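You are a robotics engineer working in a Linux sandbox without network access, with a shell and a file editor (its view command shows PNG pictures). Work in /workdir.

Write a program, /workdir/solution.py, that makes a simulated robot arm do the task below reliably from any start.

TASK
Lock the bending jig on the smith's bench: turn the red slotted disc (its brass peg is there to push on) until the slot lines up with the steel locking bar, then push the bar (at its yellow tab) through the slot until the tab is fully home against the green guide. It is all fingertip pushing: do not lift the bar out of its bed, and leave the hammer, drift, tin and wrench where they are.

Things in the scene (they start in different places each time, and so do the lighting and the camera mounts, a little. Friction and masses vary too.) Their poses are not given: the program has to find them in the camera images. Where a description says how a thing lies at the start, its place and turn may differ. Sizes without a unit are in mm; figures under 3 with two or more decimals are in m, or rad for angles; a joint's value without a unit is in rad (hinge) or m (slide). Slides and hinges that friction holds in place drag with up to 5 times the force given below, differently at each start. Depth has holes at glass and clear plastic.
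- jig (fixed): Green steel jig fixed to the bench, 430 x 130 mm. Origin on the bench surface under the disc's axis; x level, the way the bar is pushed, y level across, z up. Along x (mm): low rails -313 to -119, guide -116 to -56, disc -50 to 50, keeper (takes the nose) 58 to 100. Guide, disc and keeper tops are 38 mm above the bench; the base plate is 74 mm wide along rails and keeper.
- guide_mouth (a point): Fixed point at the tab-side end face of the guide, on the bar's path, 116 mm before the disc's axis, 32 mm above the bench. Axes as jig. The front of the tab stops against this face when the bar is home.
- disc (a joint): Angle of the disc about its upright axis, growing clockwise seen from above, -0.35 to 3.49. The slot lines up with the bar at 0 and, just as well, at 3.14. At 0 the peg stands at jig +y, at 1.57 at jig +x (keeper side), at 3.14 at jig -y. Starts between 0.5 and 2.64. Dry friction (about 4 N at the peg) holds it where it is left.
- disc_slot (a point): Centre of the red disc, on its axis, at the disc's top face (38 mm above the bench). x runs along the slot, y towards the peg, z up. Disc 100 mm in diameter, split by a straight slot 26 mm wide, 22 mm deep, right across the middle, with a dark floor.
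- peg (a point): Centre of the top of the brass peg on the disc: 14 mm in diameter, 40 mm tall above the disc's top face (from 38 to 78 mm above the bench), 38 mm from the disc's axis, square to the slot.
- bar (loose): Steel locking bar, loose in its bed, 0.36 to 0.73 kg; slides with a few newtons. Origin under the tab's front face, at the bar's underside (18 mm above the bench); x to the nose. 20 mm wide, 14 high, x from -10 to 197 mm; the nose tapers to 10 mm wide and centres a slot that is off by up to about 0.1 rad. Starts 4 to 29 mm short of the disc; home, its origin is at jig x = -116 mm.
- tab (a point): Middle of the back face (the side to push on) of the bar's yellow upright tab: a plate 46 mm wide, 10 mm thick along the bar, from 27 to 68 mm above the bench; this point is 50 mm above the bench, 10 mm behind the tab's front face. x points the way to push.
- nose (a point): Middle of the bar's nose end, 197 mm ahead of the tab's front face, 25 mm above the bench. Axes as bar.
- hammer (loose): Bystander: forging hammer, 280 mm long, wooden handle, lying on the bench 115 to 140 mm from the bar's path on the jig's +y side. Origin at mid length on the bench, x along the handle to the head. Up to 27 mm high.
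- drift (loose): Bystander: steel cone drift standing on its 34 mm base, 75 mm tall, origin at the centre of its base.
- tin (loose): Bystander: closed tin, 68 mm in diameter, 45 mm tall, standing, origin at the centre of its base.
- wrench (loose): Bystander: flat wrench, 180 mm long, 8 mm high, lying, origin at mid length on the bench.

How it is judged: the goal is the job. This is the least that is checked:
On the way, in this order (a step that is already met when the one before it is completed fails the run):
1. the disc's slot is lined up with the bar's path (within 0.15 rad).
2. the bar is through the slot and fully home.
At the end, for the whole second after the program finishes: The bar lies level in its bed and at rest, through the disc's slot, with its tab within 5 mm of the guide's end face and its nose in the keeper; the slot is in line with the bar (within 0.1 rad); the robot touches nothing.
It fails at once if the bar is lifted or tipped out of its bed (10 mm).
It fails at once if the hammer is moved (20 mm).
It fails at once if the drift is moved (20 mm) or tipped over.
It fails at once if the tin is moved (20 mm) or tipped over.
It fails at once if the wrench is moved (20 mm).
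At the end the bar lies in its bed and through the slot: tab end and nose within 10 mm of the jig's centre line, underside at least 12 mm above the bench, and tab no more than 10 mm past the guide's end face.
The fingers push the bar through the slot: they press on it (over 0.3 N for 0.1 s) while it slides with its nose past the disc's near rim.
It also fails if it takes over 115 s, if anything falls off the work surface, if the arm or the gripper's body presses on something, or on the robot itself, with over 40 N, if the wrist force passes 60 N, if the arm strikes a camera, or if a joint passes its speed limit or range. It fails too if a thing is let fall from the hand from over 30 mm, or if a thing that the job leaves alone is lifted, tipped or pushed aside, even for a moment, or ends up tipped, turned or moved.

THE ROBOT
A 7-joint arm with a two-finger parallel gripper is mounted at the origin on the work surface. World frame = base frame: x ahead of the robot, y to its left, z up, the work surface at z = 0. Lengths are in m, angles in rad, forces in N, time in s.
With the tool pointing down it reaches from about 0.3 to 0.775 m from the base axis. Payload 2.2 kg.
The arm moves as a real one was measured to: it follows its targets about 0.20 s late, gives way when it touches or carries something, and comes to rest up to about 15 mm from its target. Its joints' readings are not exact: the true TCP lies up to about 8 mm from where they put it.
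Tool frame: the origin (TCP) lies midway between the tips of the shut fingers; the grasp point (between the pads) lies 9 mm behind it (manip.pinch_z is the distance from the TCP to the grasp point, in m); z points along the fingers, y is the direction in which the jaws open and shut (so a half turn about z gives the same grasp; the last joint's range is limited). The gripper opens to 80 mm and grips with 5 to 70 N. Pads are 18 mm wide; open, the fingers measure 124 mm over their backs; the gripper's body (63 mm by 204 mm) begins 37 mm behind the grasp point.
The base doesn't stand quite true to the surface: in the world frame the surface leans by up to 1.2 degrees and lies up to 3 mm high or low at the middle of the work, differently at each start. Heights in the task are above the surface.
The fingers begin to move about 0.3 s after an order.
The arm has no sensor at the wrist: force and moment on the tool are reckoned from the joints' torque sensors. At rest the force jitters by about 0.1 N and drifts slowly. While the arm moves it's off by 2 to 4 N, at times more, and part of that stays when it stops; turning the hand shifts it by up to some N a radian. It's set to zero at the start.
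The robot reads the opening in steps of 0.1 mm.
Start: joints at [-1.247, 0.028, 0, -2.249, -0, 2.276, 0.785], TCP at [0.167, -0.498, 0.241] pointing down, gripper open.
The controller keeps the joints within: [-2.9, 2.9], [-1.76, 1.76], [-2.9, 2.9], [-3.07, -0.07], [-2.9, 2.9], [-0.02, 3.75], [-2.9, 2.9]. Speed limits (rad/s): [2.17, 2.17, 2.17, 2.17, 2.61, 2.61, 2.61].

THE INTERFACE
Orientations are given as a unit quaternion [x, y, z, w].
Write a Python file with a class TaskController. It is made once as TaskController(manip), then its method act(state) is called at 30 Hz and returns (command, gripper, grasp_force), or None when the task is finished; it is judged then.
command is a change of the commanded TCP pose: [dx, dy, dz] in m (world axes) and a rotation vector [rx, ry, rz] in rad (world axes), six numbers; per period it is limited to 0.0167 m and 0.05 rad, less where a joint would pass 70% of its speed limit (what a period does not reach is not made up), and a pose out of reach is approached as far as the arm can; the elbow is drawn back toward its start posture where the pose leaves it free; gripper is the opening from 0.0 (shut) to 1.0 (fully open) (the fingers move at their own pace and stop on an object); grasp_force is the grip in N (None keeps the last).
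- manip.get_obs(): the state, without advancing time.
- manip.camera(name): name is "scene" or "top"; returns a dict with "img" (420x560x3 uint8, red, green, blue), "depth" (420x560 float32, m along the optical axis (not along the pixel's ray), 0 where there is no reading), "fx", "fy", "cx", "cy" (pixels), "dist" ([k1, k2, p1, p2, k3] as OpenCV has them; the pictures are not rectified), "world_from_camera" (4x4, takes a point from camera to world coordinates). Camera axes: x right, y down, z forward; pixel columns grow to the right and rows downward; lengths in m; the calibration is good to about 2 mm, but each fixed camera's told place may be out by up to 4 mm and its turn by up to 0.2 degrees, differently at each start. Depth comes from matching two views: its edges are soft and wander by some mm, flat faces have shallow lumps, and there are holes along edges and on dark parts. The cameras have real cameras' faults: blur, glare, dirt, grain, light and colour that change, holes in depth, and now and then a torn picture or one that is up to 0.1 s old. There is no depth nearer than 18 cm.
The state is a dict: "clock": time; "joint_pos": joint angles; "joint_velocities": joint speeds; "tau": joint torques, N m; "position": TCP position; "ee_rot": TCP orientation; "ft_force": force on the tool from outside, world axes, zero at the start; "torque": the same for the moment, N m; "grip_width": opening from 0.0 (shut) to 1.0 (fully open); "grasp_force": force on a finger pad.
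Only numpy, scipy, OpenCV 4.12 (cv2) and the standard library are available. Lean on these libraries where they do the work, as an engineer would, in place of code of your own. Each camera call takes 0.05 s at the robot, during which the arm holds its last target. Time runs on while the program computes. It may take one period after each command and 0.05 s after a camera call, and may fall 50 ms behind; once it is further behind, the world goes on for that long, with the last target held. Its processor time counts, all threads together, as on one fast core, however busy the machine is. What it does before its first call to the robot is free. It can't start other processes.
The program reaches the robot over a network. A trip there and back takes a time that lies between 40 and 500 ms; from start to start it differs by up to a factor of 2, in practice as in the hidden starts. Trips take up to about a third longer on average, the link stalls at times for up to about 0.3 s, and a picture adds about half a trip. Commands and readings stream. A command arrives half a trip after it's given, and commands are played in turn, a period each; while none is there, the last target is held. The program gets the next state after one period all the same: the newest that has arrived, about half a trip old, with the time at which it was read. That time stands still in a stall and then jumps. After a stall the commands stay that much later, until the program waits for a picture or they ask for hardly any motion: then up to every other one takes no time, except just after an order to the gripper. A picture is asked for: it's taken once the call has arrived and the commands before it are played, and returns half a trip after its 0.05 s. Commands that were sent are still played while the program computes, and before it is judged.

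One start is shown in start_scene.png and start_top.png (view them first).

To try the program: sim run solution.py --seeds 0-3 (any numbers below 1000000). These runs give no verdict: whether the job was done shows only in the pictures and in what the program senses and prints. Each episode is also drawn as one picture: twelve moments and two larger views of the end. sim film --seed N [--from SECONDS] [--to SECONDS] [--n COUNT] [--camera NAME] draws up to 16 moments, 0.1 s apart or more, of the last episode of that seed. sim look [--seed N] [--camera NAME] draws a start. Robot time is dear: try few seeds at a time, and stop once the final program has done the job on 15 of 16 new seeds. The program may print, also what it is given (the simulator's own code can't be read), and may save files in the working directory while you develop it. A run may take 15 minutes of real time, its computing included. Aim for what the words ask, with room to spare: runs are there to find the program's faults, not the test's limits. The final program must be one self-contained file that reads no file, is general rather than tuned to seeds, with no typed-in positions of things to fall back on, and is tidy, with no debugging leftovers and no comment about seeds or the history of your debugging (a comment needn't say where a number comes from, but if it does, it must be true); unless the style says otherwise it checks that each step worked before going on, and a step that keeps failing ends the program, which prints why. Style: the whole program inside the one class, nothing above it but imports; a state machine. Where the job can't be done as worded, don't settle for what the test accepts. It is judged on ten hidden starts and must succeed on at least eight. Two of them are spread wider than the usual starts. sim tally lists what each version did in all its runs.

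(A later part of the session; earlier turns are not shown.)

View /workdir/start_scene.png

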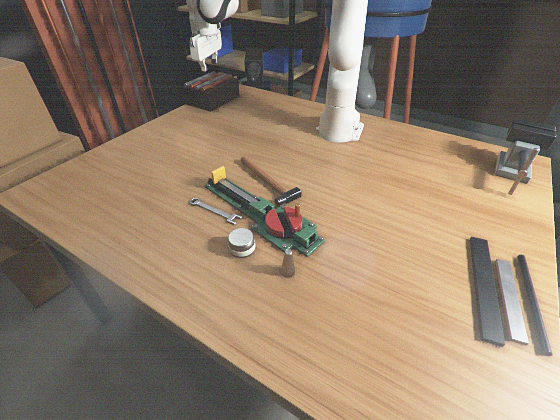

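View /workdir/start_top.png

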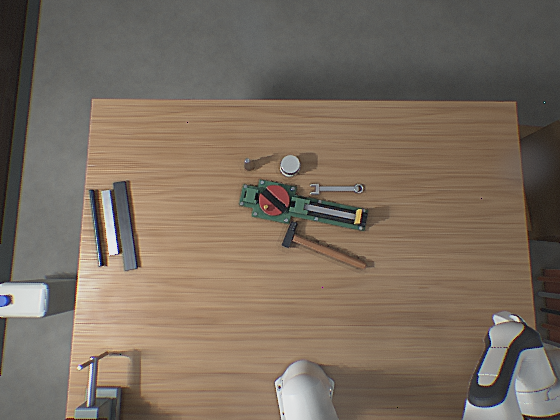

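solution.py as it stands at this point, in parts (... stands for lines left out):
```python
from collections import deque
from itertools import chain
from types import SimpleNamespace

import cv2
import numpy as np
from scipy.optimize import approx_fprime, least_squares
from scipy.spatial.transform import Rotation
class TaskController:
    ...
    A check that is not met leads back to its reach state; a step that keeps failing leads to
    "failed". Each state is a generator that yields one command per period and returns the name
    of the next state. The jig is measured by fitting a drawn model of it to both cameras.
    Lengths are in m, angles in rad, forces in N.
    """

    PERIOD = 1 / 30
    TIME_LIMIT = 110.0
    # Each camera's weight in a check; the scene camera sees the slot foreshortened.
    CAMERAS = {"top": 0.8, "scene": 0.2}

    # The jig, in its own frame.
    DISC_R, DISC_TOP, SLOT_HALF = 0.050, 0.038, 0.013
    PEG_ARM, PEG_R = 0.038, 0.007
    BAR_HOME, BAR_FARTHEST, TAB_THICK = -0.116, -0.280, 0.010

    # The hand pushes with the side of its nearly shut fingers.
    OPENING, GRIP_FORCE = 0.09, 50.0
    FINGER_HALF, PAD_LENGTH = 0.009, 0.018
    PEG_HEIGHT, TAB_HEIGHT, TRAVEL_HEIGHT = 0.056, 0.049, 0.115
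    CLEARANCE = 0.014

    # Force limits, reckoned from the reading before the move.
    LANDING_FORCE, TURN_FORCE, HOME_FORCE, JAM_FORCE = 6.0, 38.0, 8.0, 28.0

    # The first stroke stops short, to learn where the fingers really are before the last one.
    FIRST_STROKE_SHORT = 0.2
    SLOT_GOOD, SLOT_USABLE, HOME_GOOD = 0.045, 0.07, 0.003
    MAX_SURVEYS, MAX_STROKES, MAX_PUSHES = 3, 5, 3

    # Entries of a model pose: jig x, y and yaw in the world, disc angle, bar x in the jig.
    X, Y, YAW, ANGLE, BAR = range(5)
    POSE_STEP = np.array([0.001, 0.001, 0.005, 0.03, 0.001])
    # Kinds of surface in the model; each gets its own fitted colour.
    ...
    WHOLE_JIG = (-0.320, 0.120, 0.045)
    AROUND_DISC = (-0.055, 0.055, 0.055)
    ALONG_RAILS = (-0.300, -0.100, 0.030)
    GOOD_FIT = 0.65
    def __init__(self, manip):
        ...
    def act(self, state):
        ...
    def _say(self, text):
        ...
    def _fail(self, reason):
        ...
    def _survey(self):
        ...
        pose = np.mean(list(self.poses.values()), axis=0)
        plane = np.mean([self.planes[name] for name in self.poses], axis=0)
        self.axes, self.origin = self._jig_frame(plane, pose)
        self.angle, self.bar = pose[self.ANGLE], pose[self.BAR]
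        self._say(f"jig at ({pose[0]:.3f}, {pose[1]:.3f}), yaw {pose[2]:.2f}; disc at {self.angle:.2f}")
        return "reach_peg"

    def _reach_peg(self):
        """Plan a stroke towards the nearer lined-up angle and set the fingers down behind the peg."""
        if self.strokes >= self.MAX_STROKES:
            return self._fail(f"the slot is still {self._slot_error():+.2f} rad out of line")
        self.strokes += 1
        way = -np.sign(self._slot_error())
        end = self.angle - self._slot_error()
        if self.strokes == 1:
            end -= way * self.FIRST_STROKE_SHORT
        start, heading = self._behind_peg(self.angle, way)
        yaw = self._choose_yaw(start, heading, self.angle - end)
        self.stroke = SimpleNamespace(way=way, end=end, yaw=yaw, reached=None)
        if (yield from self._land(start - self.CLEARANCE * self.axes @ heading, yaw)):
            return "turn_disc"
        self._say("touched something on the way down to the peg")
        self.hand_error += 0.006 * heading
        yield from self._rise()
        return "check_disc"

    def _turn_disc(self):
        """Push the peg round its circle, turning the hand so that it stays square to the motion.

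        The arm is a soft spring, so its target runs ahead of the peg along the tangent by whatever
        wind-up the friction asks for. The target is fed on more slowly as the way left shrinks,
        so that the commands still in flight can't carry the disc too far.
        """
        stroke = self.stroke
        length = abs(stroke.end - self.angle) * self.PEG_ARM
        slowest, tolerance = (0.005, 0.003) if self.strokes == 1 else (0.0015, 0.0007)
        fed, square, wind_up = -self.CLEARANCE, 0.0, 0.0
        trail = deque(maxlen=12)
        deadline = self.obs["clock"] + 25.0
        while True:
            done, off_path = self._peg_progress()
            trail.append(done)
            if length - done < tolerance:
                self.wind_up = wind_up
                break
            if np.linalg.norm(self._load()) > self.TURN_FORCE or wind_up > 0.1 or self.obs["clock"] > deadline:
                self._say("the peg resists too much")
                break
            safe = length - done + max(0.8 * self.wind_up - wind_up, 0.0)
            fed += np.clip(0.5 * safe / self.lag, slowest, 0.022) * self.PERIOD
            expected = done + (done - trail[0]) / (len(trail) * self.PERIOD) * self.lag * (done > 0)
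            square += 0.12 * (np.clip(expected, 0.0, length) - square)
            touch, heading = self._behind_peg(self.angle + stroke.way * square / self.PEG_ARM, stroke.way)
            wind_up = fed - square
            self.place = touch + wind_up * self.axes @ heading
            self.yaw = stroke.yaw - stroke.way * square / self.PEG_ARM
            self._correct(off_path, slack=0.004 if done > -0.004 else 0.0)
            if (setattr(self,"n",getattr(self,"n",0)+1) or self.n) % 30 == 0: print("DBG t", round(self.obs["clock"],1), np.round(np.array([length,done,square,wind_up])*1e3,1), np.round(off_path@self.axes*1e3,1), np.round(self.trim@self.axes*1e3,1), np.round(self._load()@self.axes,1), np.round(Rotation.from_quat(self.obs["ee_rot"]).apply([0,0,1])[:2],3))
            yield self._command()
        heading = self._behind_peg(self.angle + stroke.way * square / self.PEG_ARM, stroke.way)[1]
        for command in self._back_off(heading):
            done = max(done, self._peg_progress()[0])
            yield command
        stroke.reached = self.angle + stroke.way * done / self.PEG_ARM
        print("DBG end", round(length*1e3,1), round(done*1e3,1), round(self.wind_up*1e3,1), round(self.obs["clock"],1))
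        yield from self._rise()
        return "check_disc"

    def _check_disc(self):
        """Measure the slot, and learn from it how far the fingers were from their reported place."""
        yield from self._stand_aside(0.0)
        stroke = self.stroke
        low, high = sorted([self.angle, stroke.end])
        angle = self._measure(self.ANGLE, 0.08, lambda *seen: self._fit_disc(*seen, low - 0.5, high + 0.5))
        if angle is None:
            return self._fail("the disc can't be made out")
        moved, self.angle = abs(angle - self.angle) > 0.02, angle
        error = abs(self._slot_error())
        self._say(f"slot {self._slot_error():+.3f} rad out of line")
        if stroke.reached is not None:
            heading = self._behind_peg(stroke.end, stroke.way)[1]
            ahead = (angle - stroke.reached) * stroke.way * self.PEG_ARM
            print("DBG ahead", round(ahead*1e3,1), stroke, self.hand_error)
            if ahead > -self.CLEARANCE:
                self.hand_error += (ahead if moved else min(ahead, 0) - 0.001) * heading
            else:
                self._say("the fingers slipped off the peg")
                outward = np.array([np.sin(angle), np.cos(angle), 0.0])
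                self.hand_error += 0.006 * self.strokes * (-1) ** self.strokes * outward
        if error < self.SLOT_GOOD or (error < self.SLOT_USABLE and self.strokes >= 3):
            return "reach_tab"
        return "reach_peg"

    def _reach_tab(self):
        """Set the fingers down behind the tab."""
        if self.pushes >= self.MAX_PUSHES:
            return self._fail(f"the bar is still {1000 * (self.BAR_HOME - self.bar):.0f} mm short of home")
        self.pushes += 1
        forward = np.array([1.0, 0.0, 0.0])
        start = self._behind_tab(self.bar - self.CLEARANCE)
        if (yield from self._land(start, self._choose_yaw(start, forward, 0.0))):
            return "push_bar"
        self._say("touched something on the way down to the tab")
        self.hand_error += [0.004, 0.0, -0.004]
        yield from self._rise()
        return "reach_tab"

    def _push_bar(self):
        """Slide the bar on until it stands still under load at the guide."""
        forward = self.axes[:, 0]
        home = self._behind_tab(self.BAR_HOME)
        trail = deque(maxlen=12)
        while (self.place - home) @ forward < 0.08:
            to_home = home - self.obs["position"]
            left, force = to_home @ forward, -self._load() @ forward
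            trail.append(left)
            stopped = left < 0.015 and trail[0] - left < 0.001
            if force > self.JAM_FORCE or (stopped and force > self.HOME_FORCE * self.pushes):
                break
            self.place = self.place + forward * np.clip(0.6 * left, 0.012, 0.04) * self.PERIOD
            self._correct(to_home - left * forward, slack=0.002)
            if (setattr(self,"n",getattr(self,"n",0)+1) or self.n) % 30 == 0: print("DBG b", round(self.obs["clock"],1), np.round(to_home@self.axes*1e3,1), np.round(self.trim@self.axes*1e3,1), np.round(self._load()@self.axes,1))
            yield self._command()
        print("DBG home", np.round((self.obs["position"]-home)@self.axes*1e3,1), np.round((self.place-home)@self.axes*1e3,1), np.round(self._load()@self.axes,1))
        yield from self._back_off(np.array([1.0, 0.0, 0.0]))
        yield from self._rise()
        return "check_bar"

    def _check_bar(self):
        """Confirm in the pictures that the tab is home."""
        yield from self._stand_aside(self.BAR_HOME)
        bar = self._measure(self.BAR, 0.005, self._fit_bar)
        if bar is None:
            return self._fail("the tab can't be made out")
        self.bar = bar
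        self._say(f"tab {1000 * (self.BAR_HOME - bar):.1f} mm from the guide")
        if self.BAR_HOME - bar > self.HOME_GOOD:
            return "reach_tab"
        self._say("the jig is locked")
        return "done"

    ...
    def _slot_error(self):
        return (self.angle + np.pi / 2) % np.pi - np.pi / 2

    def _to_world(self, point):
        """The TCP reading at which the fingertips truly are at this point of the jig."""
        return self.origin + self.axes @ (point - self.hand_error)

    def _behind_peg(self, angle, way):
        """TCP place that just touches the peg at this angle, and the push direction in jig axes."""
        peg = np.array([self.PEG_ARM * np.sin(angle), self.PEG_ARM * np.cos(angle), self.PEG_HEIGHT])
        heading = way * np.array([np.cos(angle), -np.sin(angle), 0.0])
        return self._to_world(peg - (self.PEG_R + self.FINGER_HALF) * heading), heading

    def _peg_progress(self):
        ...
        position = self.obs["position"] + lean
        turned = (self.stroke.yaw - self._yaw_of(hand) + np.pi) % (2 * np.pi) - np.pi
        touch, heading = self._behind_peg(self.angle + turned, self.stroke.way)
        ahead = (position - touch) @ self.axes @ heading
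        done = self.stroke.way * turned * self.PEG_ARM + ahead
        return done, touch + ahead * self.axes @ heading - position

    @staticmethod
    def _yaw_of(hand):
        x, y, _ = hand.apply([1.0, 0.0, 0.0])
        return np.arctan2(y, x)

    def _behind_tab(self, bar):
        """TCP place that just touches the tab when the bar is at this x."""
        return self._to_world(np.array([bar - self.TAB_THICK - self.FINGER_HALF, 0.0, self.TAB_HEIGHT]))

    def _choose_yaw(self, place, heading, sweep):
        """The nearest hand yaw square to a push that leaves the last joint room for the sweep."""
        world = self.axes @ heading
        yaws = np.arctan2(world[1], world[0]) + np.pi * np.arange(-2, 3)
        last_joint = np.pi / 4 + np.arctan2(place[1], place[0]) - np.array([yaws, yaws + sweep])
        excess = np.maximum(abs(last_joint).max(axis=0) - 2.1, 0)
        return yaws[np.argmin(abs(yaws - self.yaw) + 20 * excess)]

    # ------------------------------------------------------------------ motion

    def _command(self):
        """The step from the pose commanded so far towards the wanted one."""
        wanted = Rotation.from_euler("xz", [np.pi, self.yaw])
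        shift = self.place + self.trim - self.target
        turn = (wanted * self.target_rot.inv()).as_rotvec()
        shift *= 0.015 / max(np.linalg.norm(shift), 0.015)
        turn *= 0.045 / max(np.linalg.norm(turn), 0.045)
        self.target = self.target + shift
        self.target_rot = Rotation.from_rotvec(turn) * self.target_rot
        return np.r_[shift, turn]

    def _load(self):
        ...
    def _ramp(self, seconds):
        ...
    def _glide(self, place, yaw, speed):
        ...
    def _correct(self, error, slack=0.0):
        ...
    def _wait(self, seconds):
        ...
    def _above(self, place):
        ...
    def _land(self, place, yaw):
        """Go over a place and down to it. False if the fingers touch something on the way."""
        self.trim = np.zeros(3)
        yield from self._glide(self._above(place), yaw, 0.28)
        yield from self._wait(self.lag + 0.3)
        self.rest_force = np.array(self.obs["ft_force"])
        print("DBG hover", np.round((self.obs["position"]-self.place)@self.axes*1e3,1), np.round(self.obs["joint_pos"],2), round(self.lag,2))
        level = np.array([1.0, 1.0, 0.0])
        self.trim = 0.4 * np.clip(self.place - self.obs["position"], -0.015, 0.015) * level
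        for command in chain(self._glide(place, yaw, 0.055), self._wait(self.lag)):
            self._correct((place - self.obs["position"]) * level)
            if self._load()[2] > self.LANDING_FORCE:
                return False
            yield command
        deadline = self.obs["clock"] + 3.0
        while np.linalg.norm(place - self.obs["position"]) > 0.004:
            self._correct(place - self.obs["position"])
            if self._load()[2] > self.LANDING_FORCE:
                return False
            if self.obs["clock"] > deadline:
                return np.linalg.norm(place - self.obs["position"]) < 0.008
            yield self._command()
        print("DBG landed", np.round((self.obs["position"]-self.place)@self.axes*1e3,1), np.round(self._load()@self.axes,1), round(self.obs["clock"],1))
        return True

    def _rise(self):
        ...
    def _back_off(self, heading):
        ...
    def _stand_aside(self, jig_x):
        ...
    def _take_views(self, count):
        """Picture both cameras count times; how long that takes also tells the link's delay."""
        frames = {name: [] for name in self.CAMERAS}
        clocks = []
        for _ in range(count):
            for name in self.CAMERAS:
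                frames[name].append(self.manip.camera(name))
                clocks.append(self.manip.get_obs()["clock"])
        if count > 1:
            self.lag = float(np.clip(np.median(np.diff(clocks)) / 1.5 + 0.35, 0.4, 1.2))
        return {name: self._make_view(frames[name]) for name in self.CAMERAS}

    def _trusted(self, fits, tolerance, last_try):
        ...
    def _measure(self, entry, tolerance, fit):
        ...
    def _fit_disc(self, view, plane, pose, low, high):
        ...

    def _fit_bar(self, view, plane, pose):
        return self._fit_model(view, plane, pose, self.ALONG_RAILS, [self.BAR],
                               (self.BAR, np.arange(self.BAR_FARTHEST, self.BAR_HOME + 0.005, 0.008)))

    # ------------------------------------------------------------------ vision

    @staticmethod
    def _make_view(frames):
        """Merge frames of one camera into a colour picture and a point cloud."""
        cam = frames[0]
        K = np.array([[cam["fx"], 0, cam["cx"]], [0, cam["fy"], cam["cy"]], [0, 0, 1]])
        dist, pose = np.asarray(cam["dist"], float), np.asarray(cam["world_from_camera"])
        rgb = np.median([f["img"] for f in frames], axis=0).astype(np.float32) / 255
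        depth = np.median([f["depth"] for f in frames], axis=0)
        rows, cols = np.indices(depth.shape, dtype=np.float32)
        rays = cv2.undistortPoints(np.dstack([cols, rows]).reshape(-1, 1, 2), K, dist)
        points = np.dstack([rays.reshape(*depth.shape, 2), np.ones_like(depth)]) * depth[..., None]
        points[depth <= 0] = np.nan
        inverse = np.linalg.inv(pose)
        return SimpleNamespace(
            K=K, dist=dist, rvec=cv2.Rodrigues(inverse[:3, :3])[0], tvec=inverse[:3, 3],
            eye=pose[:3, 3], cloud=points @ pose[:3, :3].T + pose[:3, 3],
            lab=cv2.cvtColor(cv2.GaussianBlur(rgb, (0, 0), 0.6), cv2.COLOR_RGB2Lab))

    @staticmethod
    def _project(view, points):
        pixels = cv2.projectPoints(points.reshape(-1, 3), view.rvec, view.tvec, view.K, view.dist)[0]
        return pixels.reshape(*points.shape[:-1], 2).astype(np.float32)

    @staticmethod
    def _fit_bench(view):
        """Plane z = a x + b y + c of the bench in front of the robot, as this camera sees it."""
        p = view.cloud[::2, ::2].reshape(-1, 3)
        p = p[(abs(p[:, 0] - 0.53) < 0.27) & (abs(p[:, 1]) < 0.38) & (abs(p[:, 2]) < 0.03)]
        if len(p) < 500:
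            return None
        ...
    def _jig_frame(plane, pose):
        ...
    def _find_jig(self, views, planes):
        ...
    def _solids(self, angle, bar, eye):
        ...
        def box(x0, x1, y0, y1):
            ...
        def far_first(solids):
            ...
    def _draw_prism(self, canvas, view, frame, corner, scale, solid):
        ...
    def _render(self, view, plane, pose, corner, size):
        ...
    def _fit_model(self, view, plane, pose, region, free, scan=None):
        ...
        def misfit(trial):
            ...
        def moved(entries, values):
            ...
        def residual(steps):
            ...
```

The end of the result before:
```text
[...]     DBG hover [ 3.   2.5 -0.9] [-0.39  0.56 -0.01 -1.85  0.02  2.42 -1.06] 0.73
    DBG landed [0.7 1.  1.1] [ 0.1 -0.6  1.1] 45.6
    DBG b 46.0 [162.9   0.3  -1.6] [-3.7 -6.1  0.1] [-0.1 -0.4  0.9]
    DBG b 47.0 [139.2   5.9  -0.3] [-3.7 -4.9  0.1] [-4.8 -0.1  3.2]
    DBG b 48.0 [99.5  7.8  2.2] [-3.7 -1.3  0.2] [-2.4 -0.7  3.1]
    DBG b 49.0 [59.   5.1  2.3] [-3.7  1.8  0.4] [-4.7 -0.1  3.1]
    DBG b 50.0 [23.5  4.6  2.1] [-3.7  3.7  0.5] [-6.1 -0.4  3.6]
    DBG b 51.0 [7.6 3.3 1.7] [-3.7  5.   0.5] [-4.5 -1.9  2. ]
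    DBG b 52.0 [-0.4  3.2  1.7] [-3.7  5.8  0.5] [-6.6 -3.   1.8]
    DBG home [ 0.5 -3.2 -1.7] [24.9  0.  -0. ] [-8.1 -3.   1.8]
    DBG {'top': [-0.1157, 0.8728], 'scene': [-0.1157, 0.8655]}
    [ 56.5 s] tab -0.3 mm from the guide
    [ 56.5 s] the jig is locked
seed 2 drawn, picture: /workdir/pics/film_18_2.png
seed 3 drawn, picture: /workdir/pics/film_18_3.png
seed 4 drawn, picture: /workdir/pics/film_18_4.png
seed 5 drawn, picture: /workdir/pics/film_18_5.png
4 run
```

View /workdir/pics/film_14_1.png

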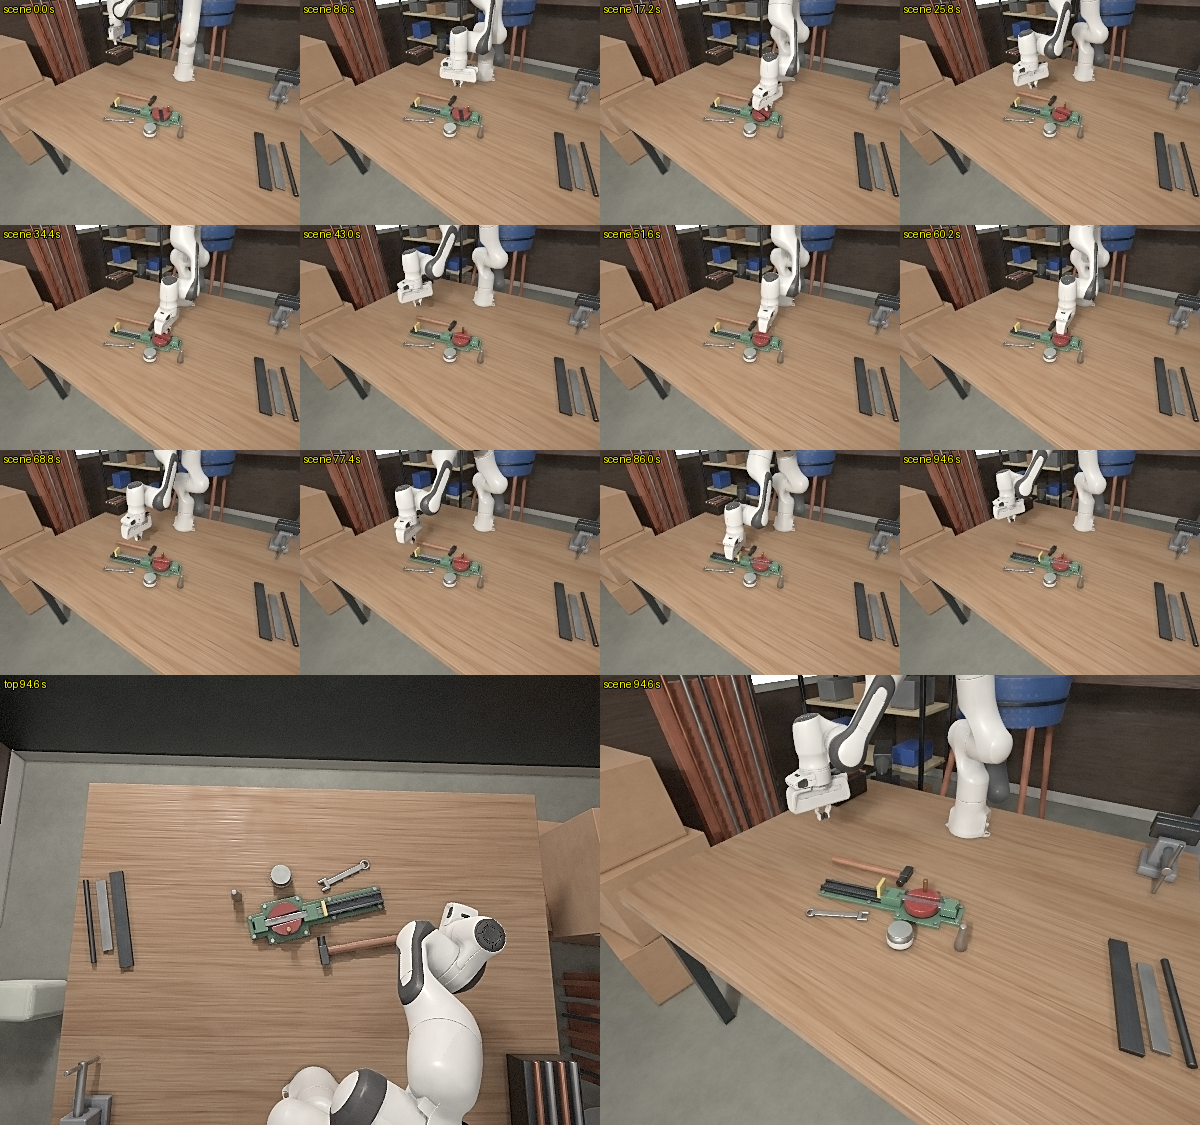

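```bash
cd /workdir; cat > ed3.py <<'E'
s=open('solution.py').read()
def sub(a,b,new):
    global s
    i=s.index(a);j=s.index(b,i);s=s[:i]+new+s[j:]
def rep(a,b):
    global s
    assert a in s,a
    s=s.replace(a,b)
sub('    def _reach_peg(','    def _reach_tab(','''    def _reach_peg(self):
        """Plan a stroke towards the nearer lined-up angle and set the fingers down behind the peg.

        Every stroke ends with the hand square to the bar's path, and a short one holds it so
        throughout. What one stroke shows about the fingers' true place then holds for the next.
        """
        error = self._slot_error()
        if self.strokes >= self.MAX_STROKES:
            return self._fail(f"the slot is still {error:+.2f} rad out of line")
        self.strokes += 1
        way, goal = -np.sign(error), self.angle - error
        end = goal - way * self.FIRST_STROKE_SHORT if self.strokes == 1 else goal
        face = self.angle if abs(error) > self.SHORT_STROKE else goal
        heading = self._heading(face, way)
        start = self._behind_peg(self.angle, heading) - self.CLEARANCE * self.axes @ heading
        yaw = self._choose_yaw(start, heading, face - goal)
        self.stroke = SimpleNamespace(way=way, goal=goal, end=end, face=face, yaw=yaw, reached=None)
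        if (yield from self._land(start, yaw)):
            return "turn_disc"
        self._say("touched something on the way down to the peg")
        self.hand_error += 0.006 * heading
        yield from self._rise()
        return "check_disc"

    def _turn_disc(self):
        """Push the peg round its circle.

        The arm is a soft spring, so its target runs ahead of the peg along the tangent by whatever
        wind-up the friction asks for. The target is fed on more slowly as the way left shrinks,
        so that the commands still in flight can't carry the disc too far.
        """
        stroke = self.stroke
        length = abs(stroke.end - self.angle) * self.PEG_ARM
        slowest, tolerance = (0.005, 0.003) if self.strokes == 1 else (0.0015, 0.0007)
        # Lengths along the peg's path: fed to the target, and where the peg will be by then.
        fed, soon = -self.CLEARANCE, 0.0
        tangent = self._heading(self.angle, stroke.way)
        trail = deque(maxlen=12)
        deadline = self.obs["clock"] + 25.0
        while True:
            done, off_path = self._peg_progress()
            trail.append(done)
            wind_up = fed - soon
            if length - done < tolerance:
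                self.wind_up = wind_up
                break
            if (np.linalg.norm(self._load()) > self.TURN_FORCE or wind_up > self.MAX_WIND_UP
                    or self.obs["clock"] > deadline):
                self._say("the peg resists too much")
                break
            safe = length - done + max(0.8 * self.wind_up - wind_up, 0.0)
            fed += np.clip(0.42 * safe / self.lag, slowest, 0.022) * self.PERIOD
            speed = (done - trail[0]) / (len(trail) * self.PERIOD) if trail[0] > 0 else 0.0
            soon += 0.12 * (np.clip(done + speed * self.lag, 0.0, length) - soon)
            angle = self.angle + stroke.way * soon / self.PEG_ARM
            face = stroke.face + (stroke.goal - stroke.face) * min(1.1 * soon / length, 1.0)
            tangent = self._heading(angle, stroke.way)
            touch = self._behind_peg(angle, self._heading(face, stroke.way))
            self.place = touch + (fed - soon) * self.axes @ tangent
            self.yaw = stroke.yaw + stroke.face - face
            self._correct(off_path, slack=0.004 if done > -0.004 else 0.0)
            if (setattr(self,"n",getattr(self,"n",0)+1) or self.n) % 30 == 0: print("DBG t", round(self.obs["clock"],1), np.round(np.array([length,done,soon,wind_up])*1e3,1), np.round(off_path@self.axes*1e3,1), np.round(self.trim@self.axes*1e3,1), np.round(self._load()@self.axes,1), np.round(Rotation.from_quat(self.obs["ee_rot"]).apply([0,0,1])[:2],3))
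            yield self._command()
        for command in self._back_off(tangent):
            done = max(done, self._peg_progress()[0])
            yield command
        stroke.reached = self.angle + stroke.way * done / self.PEG_ARM
        print("DBG end", round(length*1e3,1), round(done*1e3,1), round(self.wind_up*1e3,1), round(self.obs["clock"],1))
        yield from self._rise()
        return "check_disc"

    def _check_disc(self):
        """Measure the slot, and learn from it how far the fingers were from their reported place."""
        yield from self._stand_aside(0.0)
        stroke = self.stroke
        low, high = sorted([self.angle, stroke.goal])
        angle = self._measure(self.ANGLE, 0.08, partial(self._fit_disc, low=low - 0.4, high=high + 0.5))
        if angle is None:
            return self._fail("the disc can't be made out")
        if stroke.reached is not None:
            ahead = (angle - stroke.reached) * stroke.way * self.PEG_ARM
            print("DBG ahead", round(ahead*1e3,1), np.round(self.hand_error*1e3,1))
            if ahead < -self.CLEARANCE:
                self._say("the fingers slipped off the peg")
                outward = np.array([np.sin(angle), np.cos(angle), 0.0])
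                self.hand_error += 0.006 * self.strokes * (-1) ** self.strokes * outward
            else:
                if abs(angle - self.angle) < 0.01:      # never reached the peg: go further still
                    ahead = min(ahead, 0.0) - 0.001
                self.hand_error += ahead * self._heading(stroke.goal, stroke.way)
            stroke.reached = None
        self.angle = angle
        self._say(f"slot {self._slot_error():+.3f} rad out of line")
        allowed = self.SLOT_GOOD if self.strokes < 3 else self.SLOT_USABLE
        return "reach_tab" if abs(self._slot_error()) < allowed else "reach_peg"

''')
sub('    def _behind_peg(','    @staticmethod\n    def _yaw_of','''    @staticmethod
    def _heading(angle, way):
        """The direction, in jig axes, in which the peg moves at this disc angle."""
        return way * np.array([np.cos(angle), -np.sin(angle), 0.0])

    def _behind_peg(self, angle, heading):
        """TCP place at which fingers facing this way just touch the peg at this disc angle."""
        peg = np.array([self.PEG_ARM * np.sin(angle), self.PEG_ARM * np.cos(angle), self.PEG_HEIGHT])
        return self._to_world(peg - (self.PEG_R + self.FINGER_HALF - self.PEG_SEAT) * heading)

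    def _peg_progress(self):
        """How far the fingers have carried the peg in this stroke, and their way back to its path."""
        stroke = self.stroke
        hand = Rotation.from_quat(self.obs["ee_rot"])
        position = self.obs["position"] + hand.apply([0.0, 0.0, -self.PAD_LENGTH]) * [1, 1, 0]
        face = stroke.face + (stroke.yaw - self._yaw_of(hand) + np.pi) % (2 * np.pi) - np.pi
        heading = self._heading(face, stroke.way)
        ahead = (position - self._behind_peg(face, heading)) @ self.axes @ heading
        angle = face + stroke.way * np.arcsin(np.clip(ahead / self.PEG_ARM, -0.95, 0.95))
        done = stroke.way * (angle - self.angle) * self.PEG_ARM
        error = self._behind_peg(angle if done > 0 else self.angle, heading) - position
        forward = self.axes @ heading
        return done, error - (error @ forward) * forward

''')
rep("from itertools","from functools import partial\nfrom itertools")
rep("    FINGER_HALF, PAD_LENGTH = 0.009, 0.018\n","    FINGER_HALF, PAD_LENGTH = 0.009, 0.018\n    PEG_SEAT = 0.001        # how far the peg sinks into the gap between the fingers\n")
rep("    CLEARANCE = 0.014\n","    CLEARANCE = 0.014       # gap behind the peg or tab when the fingers come down\n    MAX_WIND_UP = 0.09      # how far the target may lead the fingers\n")
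rep("    FIRST_STROKE_SHORT = 0.2\n","    FIRST_STROKE_SHORT, SHORT_STROKE = 0.2, 0.4\n")
rep("forward < 0.08:","forward < self.MAX_WIND_UP:")
rep("TIME_LIMIT = 110.0","TIME_LIMIT = 106.0")
rep("    BAR_HOME, BAR_FARTHEST, TAB_THICK = -0.116, -0.280, 0.010","    BAR_HOME, BAR_FARTHEST, BAR_LENGTH, TAB_THICK = -0.116, -0.280, 0.197, 0.010")
rep('''        if self.BAR_HOME - bar > self.HOME_GOOD:
''','''        if bar + self.BAR_LENGTH < 0.01 - self.DISC_R:      # the nose has not entered the slot
            return "check_disc"
        if self.BAR_HOME - bar > self.HOME_GOOD:
''')
rep('''round(self.obs["clock"],1))
        return True
''','''round(self.obs["clock"],1))
        # Most of the trim so far only held the joints' friction, which the push will turn about.
        self.trim *= 0.3
        return True
''')
rep('''                return np.linalg.norm(place - self.obs["position"]) < 0.008
''','''                return False
''')
rep('''self.obs["position"]) > 0.004:''','''self.obs["position"]) > 0.005:''')
rep("deadline = self.obs[\"clock\"] + 3.0","deadline = self.obs[\"clock\"] + 5.0")
rep('''                clocks.append(self.manip.get_obs()["clock"])''','''                self.obs = self.manip.get_obs()
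                clocks.append(self.obs["clock"])''')
open('solution.py','w').write(s)
E
python3 ed3.py; sim run solution.py --seeds 6-9 | cut -c1-170
```

```text
seed 6: ran (58.28 s, 2.81 s of it while the program computed)
  peaks (forces smoothed over 0.04 s; joint_speed as a share of its limit): {'wrist_N': 10.1, 'joint_speed': 0.39}
  printed:
    DBG {'top': (array([ 0.648409  ,  0.02777434,  1.50113211,  2.61428337, -0.26070432]), np.float64(0.8705029496036205)), 'scene': (array([ 0.64945289,  0.02577785,  1.
    [  3.6 s] jig at (0.649, 0.027), yaw 1.50; disc at 2.61
    DBG hover [-1.5  2.7 -2.6] [-0.16  0.64  0.3  -1.72 -0.25  2.34 -0.98] 0.73
    DBG landed [-0.4  3.1  0.8] [0.1 0.8 1.5] 11.7
    DBG t 12.6 [12.4 -7.2  0.   3.1] [ 1.9 -3.4 -0.7] [ 1.3 -2.9 -0.7] [0.1 0.  2.5] [-0.011 -0.006]
    DBG t 13.6 [12.4  0.5  0.6 10.8] [ 1.5 -2.6 -0.2] [ 1.7 -3.6 -0.9] [1.7 3.1 2. ] [-0.008 -0.001]
    DBG t 14.6 [12.4  1.   1.1 16.9] [ 1.3 -2.5 -0.1] [ 1.7 -3.6 -0.9] [4.2 6.  2.7] [-0.009  0.009]
    DBG t 15.6 [12.4  5.4  7.1 16.9] [ 1.  -1.9 -0.1] [ 1.7 -3.6 -0.9] [6.  5.4 3.1] [-0.01   0.013]
    DBG end 12.4 12.5 16.3 17.9
    DBG {'top': [2.9828, 0.8807], 'scene': [2.9847, 0.8127]}
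    DBG ahead 1.5 [0. 0. 0.]
    [ 22.2 s] slot -0.158 rad out of line
    DBG hover [ 0.5  3.7 -0.7] [ 0.02  0.67  0.08 -1.65 -0.05  2.32 -0.6 ] 0.73
    DBG landed [-1.3  1.9  0.7] [-1.5  0.1 -0.3] 27.7
    DBG t 27.9 [  6.  -14.1   0.   -9.6] [-0.  -0.9 -1.3] [ 0.5 -2.2 -0.1] [-1.8  0.4 -0.5] [-0.011 -0.005]
    DBG t 28.9 [ 6.  -2.4  0.   7.2] [ 0.   1.4 -0.8] [ 0.5 -2.2 -0.8] [-1.9 -0.1 -2.3] [-0.01  -0.012]
    DBG t 29.9 [ 6.  -0.5  0.  12.7] [ 0.   1.6 -0.8] [ 0.5 -2.2 -0.8] [ 1.4  1.7 -0.5] [-0.011 -0.005]
    DBG t 30.8 [ 6.  -0.3  0.  16.4] [ 0.   1.7 -0.8] [ 0.5 -2.2 -0.8] [2.9 2.4 0.5] [-0.011 -0.001]
    DBG t 31.9 [ 6.   0.3  0.1 19.8] [ 0.   1.8 -0.8] [ 0.5 -2.2 -0.8] [4.5 2.3 0.2] [-0.011  0.002]
    DBG t 32.9 [ 6.   2.7  3.7 19. ] [ 0.   2.1 -0.9] [ 0.5 -2.2 -0.8] [ 5.5  1.  -2. ] [-0.01   0.003]
    DBG t 33.9 [ 6.   4.8  5.7 18.5] [ 0.   2.5 -0.9] [ 0.5 -2.2 -0.8] [ 5.1  1.1 -0.3] [-0.008  0.003]
    DBG end 6.0 6.1 18.8 35.7
    DBG {'top': [3.126, 0.8867], 'scene': [3.142, 0.816]}
    DBG ahead -0.5 [-1.5 -0.   0. ]
    [ 39.9 s] slot -0.012 rad out of line
    DBG hover [ 3.2  2.4 -1. ] [-0.39  0.64 -0.01 -1.69  0.01  2.34 -1.1 ] 0.73
    DBG landed [1.  2.6 0.7] [-1.2 -1.3  0.7] 44.6
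    DBG b 45.2 [ 1.578e+02  1.000e-01 -1.400e+00] [-1.5 -1.7  0. ] [-1.  -1.2  0.8]
    DBG b 46.2 [129.2   5.1   3. ] [-1.5 -0.9  0.1] [-3.8  0.2  2.8]
    DBG b 47.2 [89.   4.9  3.1] [-1.5  1.3  0.9] [-5.4 -0.4  0.4]
    DBG b 48.2 [47.5  3.1  3.2] [-1.5  2.5  1.7] [-3.9 -1.   2.7]
    DBG b 49.2 [14.8  2.4  2.6] [-1.5  2.9  2.4] [-3.1 -1.   1.3]
    DBG b 50.2 [0.8 2.4 2.4] [-1.5  3.2  2.6] [-4.5 -1.2 -0.8]
    DBG home [-0.6 -2.4 -2.4] [24.1 -0.   0. ] [-8.1 -1.8 -1.2]
    DBG {'top': [-0.1168, 0.774], 'scene': [-0.1157, 0.8625]}
    [ 56.5 s] tab 0.6 mm from the guide
    [ 56.5 s] the jig is locked
seed 7: ran (67.29 s, 2.66 s of it while the program computed)
  peaks (forces smoothed over 0.04 s; joint_speed as a share of its limit): {'wrist_N': 15.93, 'joint_speed': 0.36}
  printed:
    DBG {'top': (array([ 0.64690654,  0.10688171,  1.50453667,  2.59701517, -0.26291944]), np.float64(0.919937718399747)), 'scene': (array([ 0.64523869,  0.10865929,  1.5
    [  4.3 s] jig at (0.646, 0.108), yaw 1.50; disc at 2.60
    DBG hover [-1.9  2.5 -2.6] [-0.04  0.66  0.3  -1.69 -0.25  2.32 -0.88] 0.83
    DBG landed [-0.8  4.2  0.6] [-1.4 -1.3 -0.5] 12.6
    DBG t 13.5 [ 13.1 -12.3   0.    2.6] [ 0.7 -1.1 -1. ] [ 1.5 -2.6 -0.7] [-0.1 -1.5  0.3] [-0.01  -0.007]
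    DBG t 14.5 [13.1  1.5  0.9 10.4] [ 1.8 -3.  -0.7] [ 1.9 -3.2 -0.9] [-0.   1.2  0.2] [-0.009 -0.004]
    DBG t 15.5 [13.1  1.8  2.1 14.9] [ 1.7 -3.1 -0.7] [ 1.9 -3.2 -0.9] [1.7 4.8 1. ] [-0.012  0.009]
    DBG t 16.5 [13.1  1.9  1.9 20.8] [ 1.6 -3.2 -0.7] [ 1.9 -3.2 -0.9] [3.3 6.7 1.7] [-0.012  0.012]
    DBG t 17.5 [13.1  2.1  2.2 26.1] [ 1.6 -3.2 -0.7] [ 1.9 -3.2 -0.9] [5.  8.1 1.9] [-0.015  0.013]
    DBG t 18.5 [13.1  2.3  2.4 31.4] [ 1.6 -3.3 -0.8] [ 1.9 -3.2 -0.9] [6.8 9.7 2.3] [-0.019  0.017]
    DBG t 19.5 [13.1  2.5  2.6 36.7] [ 1.6 -3.3 -0.8] [ 1.9 -3.2 -0.9] [ 8.2 10.9  2.2] [-0.023  0.019]
    DBG t 20.5 [13.1  4.6  5.7 39. ] [ 1.4 -2.9 -0.9] [ 1.9 -3.2 -0.9] [ 9.6 11.2  2.5] [-0.025  0.02 ]
    DBG end 13.1 13.5 37.5 23.4
    DBG {'top': [2.9411, 0.9396], 'scene': [2.9547, 0.8588]}
    DBG ahead -0.3 [0. 0. 0.]
    [ 28.0 s] slot -0.198 rad out of line
    DBG hover [ 0.2  4.  -0.6] [ 0.13  0.68  0.08 -1.62 -0.05  2.31 -0.48] 0.83
    DBG landed [-1.2  1.4  0.6] [-0.  -1.1  1.3] 33.6
    DBG t 33.6 [  7.5 -14.    0.  -14. ] [-0.  -1.4 -0.6] [ 0.9 -2.1 -0. ] [-0.  -1.1  1.3] [-0.012 -0.006]
    DBG t 34.6 [ 7.5 -7.8  0.   7.8] [0.  0.9 0.3] [ 0.9 -2.1 -0.5] [ 0.4 -1.1  0.6] [-0.01 -0.01]
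    DBG t 35.6 [ 7.5 -1.6  0.  20.8] [0.  2.3 0.7] [ 0.9 -2.  -0.5] [4.7 3.3 3.5] [-0.011 -0.003]
    DBG t 36.5 [ 7.5 -1.1  0.  28. ] [0.  2.4 0.6] [ 0.9 -2.  -0.5] [8.1 5.7 4.5] [-0.013  0.004]
    DBG t 37.6 [ 7.5 -0.9  0.  32.5] [0.  2.5 0.6] [ 0.9 -2.  -0.5] [10.6  6.1  4.5] [-0.014  0.009]
    DBG t 38.6 [ 7.5 -0.7  0.  36.8] [-0.   2.6  0.6] [ 0.9 -2.  -0.5] [12.4  6.6  4.2] [-0.014  0.012]
    DBG t 39.6 [ 7.5  1.1  0.8 40.2] [-0.   2.9  0.5] [ 0.9 -2.  -0.5] [14.1  4.3  1.9] [-0.014  0.015]
    DBG t 40.6 [ 7.5  4.4  6.1 36.9] [-0.   3.4  0.5] [ 0.9 -2.  -0.5] [14.6  3.5  3.6] [-0.009  0.016]
    DBG t 41.6 [ 7.5  5.8  6.6 38. ] [-0.   3.5  0.6] [ 0.9 -2.  -0.5] [14.6  2.3  3.2] [-0.002  0.017]
    DBG end 7.5 7.6 38.1 44.0
    DBG {'top': [3.1547, 0.9403], 'scene': [3.1558, 0.8694]}
    DBG ahead 0.4 [0.3 0.  0. ]
    [ 48.5 s] slot +0.013 rad out of line
    DBG hover [ 2.5  2.7 -0.9] [-0.28  0.56 -0.01 -1.84  0.02  2.41 -1.  ] 0.83
    DBG landed [0.4 1.3 1.1] [-0.3  0.6 -1.4] 53.3
    DBG b 53.7 [158.8  -0.   -1.7] [-0.9 -1.9 -0. ] [-0.1  1.2 -1.2]
    DBG b 54.7 [ 1.378e+02  3.800e+00 -1.000e-01] [-0.9 -1.7 -0. ] [-3.6  1.4  0.7]
    DBG b 55.7 [101.4   5.1   3.4] [-0.9 -0.1  0.4] [-2.2 -1.2  0.3]
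    DBG b 56.7 [60.1  3.8  3.4] [-0.9  1.6  1.3] [-2.4 -0.1 -0.4]
    DBG b 57.7 [21.7  2.5  3.4] [-0.9  2.2  2.2] [-1.6 -2.2 -0.7]
    DBG b 58.6 [3.5 2.1 2.6] [-0.9  2.3  2.7] [-2.8 -1.6 -1. ]
    DBG b 59.7 [0.6 2.1 2.6] [-0.9  2.4  3.1] [-7.6 -0.4 -1.1]
    DBG home [-0.6 -2.1 -2.6] [23.4 -0.  -0. ] [-8.1 -0.3 -1.1]
    DBG {'top': [-0.117, 0.9229], 'scene': [-0.1147, 0.9139]}
    [ 65.5 s] tab 0.5 mm from the guide
    [ 65.5 s] the jig is locked
seed 8: ran (41.83 s, 2.09 s of it while the program computed)
  peaks (forces smoothed over 0.04 s; joint_speed as a share of its limit): {'wrist_N': 18.61, 'joint_speed': 0.47}
  printed:
    DBG {'top': (array([ 0.49127167,  0.09415845,  1.63083951,  1.47675564, -0.27364417]), np.float64(0.9138464519999874)), 'scene': (array([ 0.49534897,  0.0946759 ,  1.
    [  4.3 s] jig at (0.493, 0.094), yaw 1.63; disc at 1.48
    DBG hover [-1.   3.1 -1.9] [-0.1   0.31  0.34 -2.3  -0.19  2.59  1.03] 0.83
    DBG landed [-1.1  3.5  2.8] [-1.5 -0.6 -0.3] 11.9
    DBG t 12.9 [ 48.5 -12.6   0.    7.3] [-0.  -0.  -0.8] [ 0.6 -1.7 -1. ] [-2.  -0.8 -0.1] [-0.01 -0.01]
    DBG t 13.9 [48.5 -5.7  0.  29.3] [-0.6 -0.1  3.9] [ 0.3 -1.7  0.9] [-0.1 -9.2 -2.3] [ 0.011 -0.001]
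    DBG t 14.8 [48.5  4.4  1.7 49.9] [-1.4 -0.1  3.8] [ 0.  -1.7  2.2] [  0.6 -15.1  -6.4] [0.028 0.005]
    DBG t 15.9 [48.5 19.7 26.2 44.3] [-0.8 -0.2  3.6] [ 0.  -1.7  2.2] [  3.7 -19.5  -6.3] [0.039 0.008]
    DBG t 16.9 [48.5 42.7 47.6 31.1] [1.9 3.8 3.5] [ 0.  -1.7  2.2] [ 13.8 -11.2  -4.1] [0.021 0.025]
    DBG end 48.5 53.2 31.4 18.8
    DBG {'top': [-0.013, 0.9214], 'scene': [0.0059, 0.852]}
    DBG ahead 3.3 [0. 0. 0.]
    [ 23.2 s] slot -0.009 rad out of line
    DBG hover [4.9 4.3 0.6] [-0.35  0.32 -0.03 -2.22  0.03  2.53 -1.23] 0.83
    DBG landed [-0.7  0.3  1. ] [0.1 0.3 0.2] 28.1
    DBG b 28.9 [164.6   2.4  -0.5] [-1.7 -1.6  0. ] [-1.3  0.8 -0.3]
    DBG b 30.0 [135.3   4.4   0.7] [-1.7 -0.5  0. ] [-5.9  2.   2.1]
    DBG b 31.0 [95.   4.3  0.7] [-1.7  1.   0. ] [-5.1 -0.2  1.1]
    DBG b 31.9 [55.5  2.8  0.7] [-1.7  1.9  0. ] [-5.7 -0.2  0.9]
    DBG b 33.0 [18.5  2.6  0.6] [-1.7  2.4  0. ] [-5.7  2.1  1.3]
    DBG b 34.0 [2.8 2.3 0.1] [-1.7  2.7  0. ] [-6.3  1.2  2.4]
    DBG home [-1.5 -2.4  0.1] [21.8 -0.   0. ] [-9.1  1.3  2. ]
    DBG {'top': [-0.1162, 0.8795], 'scene': [-0.1154, 0.8932]}
    [ 40.0 s] tab 0.0 mm from the guide
    [ 40.0 s] the jig is locked
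seed 9: ran (60.78 s, 2.58 s of it while the program computed)
  peaks (forces smoothed over 0.04 s; joint_speed as a share of its limit): {'wrist_N': 19.04, 'joint_speed': 0.37}
  printed:
    DBG {'top': (array([ 0.63534531,  0.10751174,  1.49719411,  1.79106437, -0.26272796]), np.float64(0.8754092791785488)), 'scene': (array([ 0.63169111,  0.10644685,  1.
    [  3.0 s] jig at (0.634, 0.107), yaw 1.50; disc at 1.79
    DBG hover [-1.7  2.7 -2.5] [-0.03  0.54  0.29 -1.9  -0.23  2.42 -1.67] 0.68
    DBG landed [-0.7  1.9  1. ] [-1.2  0.9  0.4] 11.5
    DBG t 12.5 [43.8 -7.4  0.   7.3] [ 3.  -0.7 -1.2] [ 1.9 -2.  -0.9] [-1.3  1.3  0.6] [-0.006 -0.006]
    DBG t 13.5 [43.8  6.   7.1 22.1] [ 1.1 -0.3  0.1] [ 2.2 -2.1 -1. ] [-1.9  9.2  2.6] [-0.015  0.002]
    DBG t 14.5 [43.8  7.2  7.2 44.3] [ 1.7 -0.8 -0.3] [ 2.2 -2.1 -1. ] [-0.7 18.   3.5] [-0.055 -0.001]
    DBG t 15.5 [43.8 24.2 31.8 36.9] [-0.4  0.4 -0.4] [ 2.2 -2.1 -1. ] [10.5 15.2  2.9] [-0.051  0.028]
    DBG t 16.5 [43.8 30.2 32.1 48.7] [-0.3  0.7 -0.5] [ 2.2 -2.1 -1. ] [14.7 15.   3. ] [-0.04   0.035]
    DBG t 17.5 [43.8 35.8 37.4 48.3] [-0.   0.2 -0.5] [ 2.2 -2.1 -1. ] [21.   5.3  0.1] [-0.024  0.045]
    DBG end 43.8 43.7 48.4 20.4
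    DBG {'top': [2.879, 0.8675], 'scene': [2.893, 0.8832]}
    DBG ahead -2.2 [0. 0. 0.]
    [ 24.4 s] slot -0.260 rad out of line
    DBG hover [-0.1  3.8 -0.7] [ 0.14  0.66  0.08 -1.67 -0.05  2.33 -0.47] 0.68
    DBG landed [-1.5  1.1  0.9] [-1.2 -0.4 -0.5] 29.8
    DBG t 29.8 [  9.9 -14.1   0.  -14. ] [-0.  -1.  -0.9] [ 0.7 -2.   0. ] [-1.2 -0.4 -0.5] [-0.011 -0.006]
    DBG t 30.8 [ 9.9 -4.4  0.   8. ] [0.  1.4 0.5] [ 0.7 -2.  -0.3] [ 0.4 -1.2 -0.4] [-0.01  -0.012]
    DBG t 31.8 [ 9.9 -1.6  0.  27.3] [0.  2.2 0.5] [ 0.7 -2.  -0.3] [8.4 4.2 3.3] [-0.012  0.001]
    DBG t 32.9 [ 9.9 -1.   0.  37.8] [-0.   2.5  0.4] [ 0.7 -2.  -0.3] [13.7  6.8  3.5] [-0.014  0.011]
    DBG t 33.9 [ 9.9 -0.4  0.  44.5] [-0.   2.7  0.4] [ 0.7 -2.  -0.3] [15.8  7.2  3.2] [-0.015  0.018]
    DBG t 34.8 [ 9.9  4.1  5.5 44.5] [-0.   3.4  0.3] [ 0.7 -2.  -0.3] [17.7  2.7 -1.9] [-0.014  0.02 ]
    DBG t 35.8 [ 9.9  7.4  8.5 43.5] [-0.   3.6  0.4] [ 0.7 -2.  -0.3] [17.6  1.  -0.4] [-0.001  0.022]
    DBG t 36.8 [ 9.9  9.   9.6 44. ] [-0.   3.8  0.4] [ 0.7 -2.  -0.3] [17.9  0.7 -0.3] [0.001 0.023]
    DBG end 9.9 9.9 44.1 38.8
    DBG {'top': [3.1475, 0.8717], 'scene': [3.1682, 0.872]}
    DBG ahead 0.4 [2.2 0.  0. ]
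    [ 42.8 s] slot +0.010 rad out of line
    DBG hover [ 2.8  2.6 -1. ] [-0.28  0.53 -0.01 -1.88  0.02  2.42 -1.  ] 0.68
    DBG landed [-0.5  1.   1.2] [-0.3  0.5  1. ] 47.3
    DBG b 48.1 [149.7   1.9  -0.9] [-1.1 -1.8  0. ] [-4.4  0.4  2.5]
    DBG b 49.1 [119.    4.3   0.4] [-1.1 -0.7  0. ] [-6.5  2.5  3.7]
    DBG b 50.1 [78.1  4.3  0.4] [-1.1  1.   0. ] [-5.4  2.4  3.9]
    DBG b 51.1 [38.6  2.9  0.5] [-1.1  2.3  0. ] [-5.3  1.7  3. ]
    DBG b 52.1 [14.3  2.8  0.5] [-1.1  2.9  0. ] [-5.7  1.7  3.4]
    DBG b 53.1 [1.7 2.3 0.3] [-1.1  3.3  0. ] [-5.4  1.2  3.1]
    DBG home [ 0.2 -2.3 -0.1] [19.4  0.  -0. ] [-8.3  1.   2.3]
    DBG {'top': [-0.1152, 0.7413], 'scene': [-0.1157, 0.9397]}
    [ 59.0 s] tab -0.7 mm from the guide
    [ 59.0 s] the jig is locked
seed 6 drawn, picture: /workdir/pics/film_22_6.png
seed 7 drawn, picture: /workdir/pics/film_22_7.png
seed 8 drawn, picture: /workdir/pics/film_22_8.png
seed 9 drawn, picture: /workdir/pics/film_22_9.png
4 run
```

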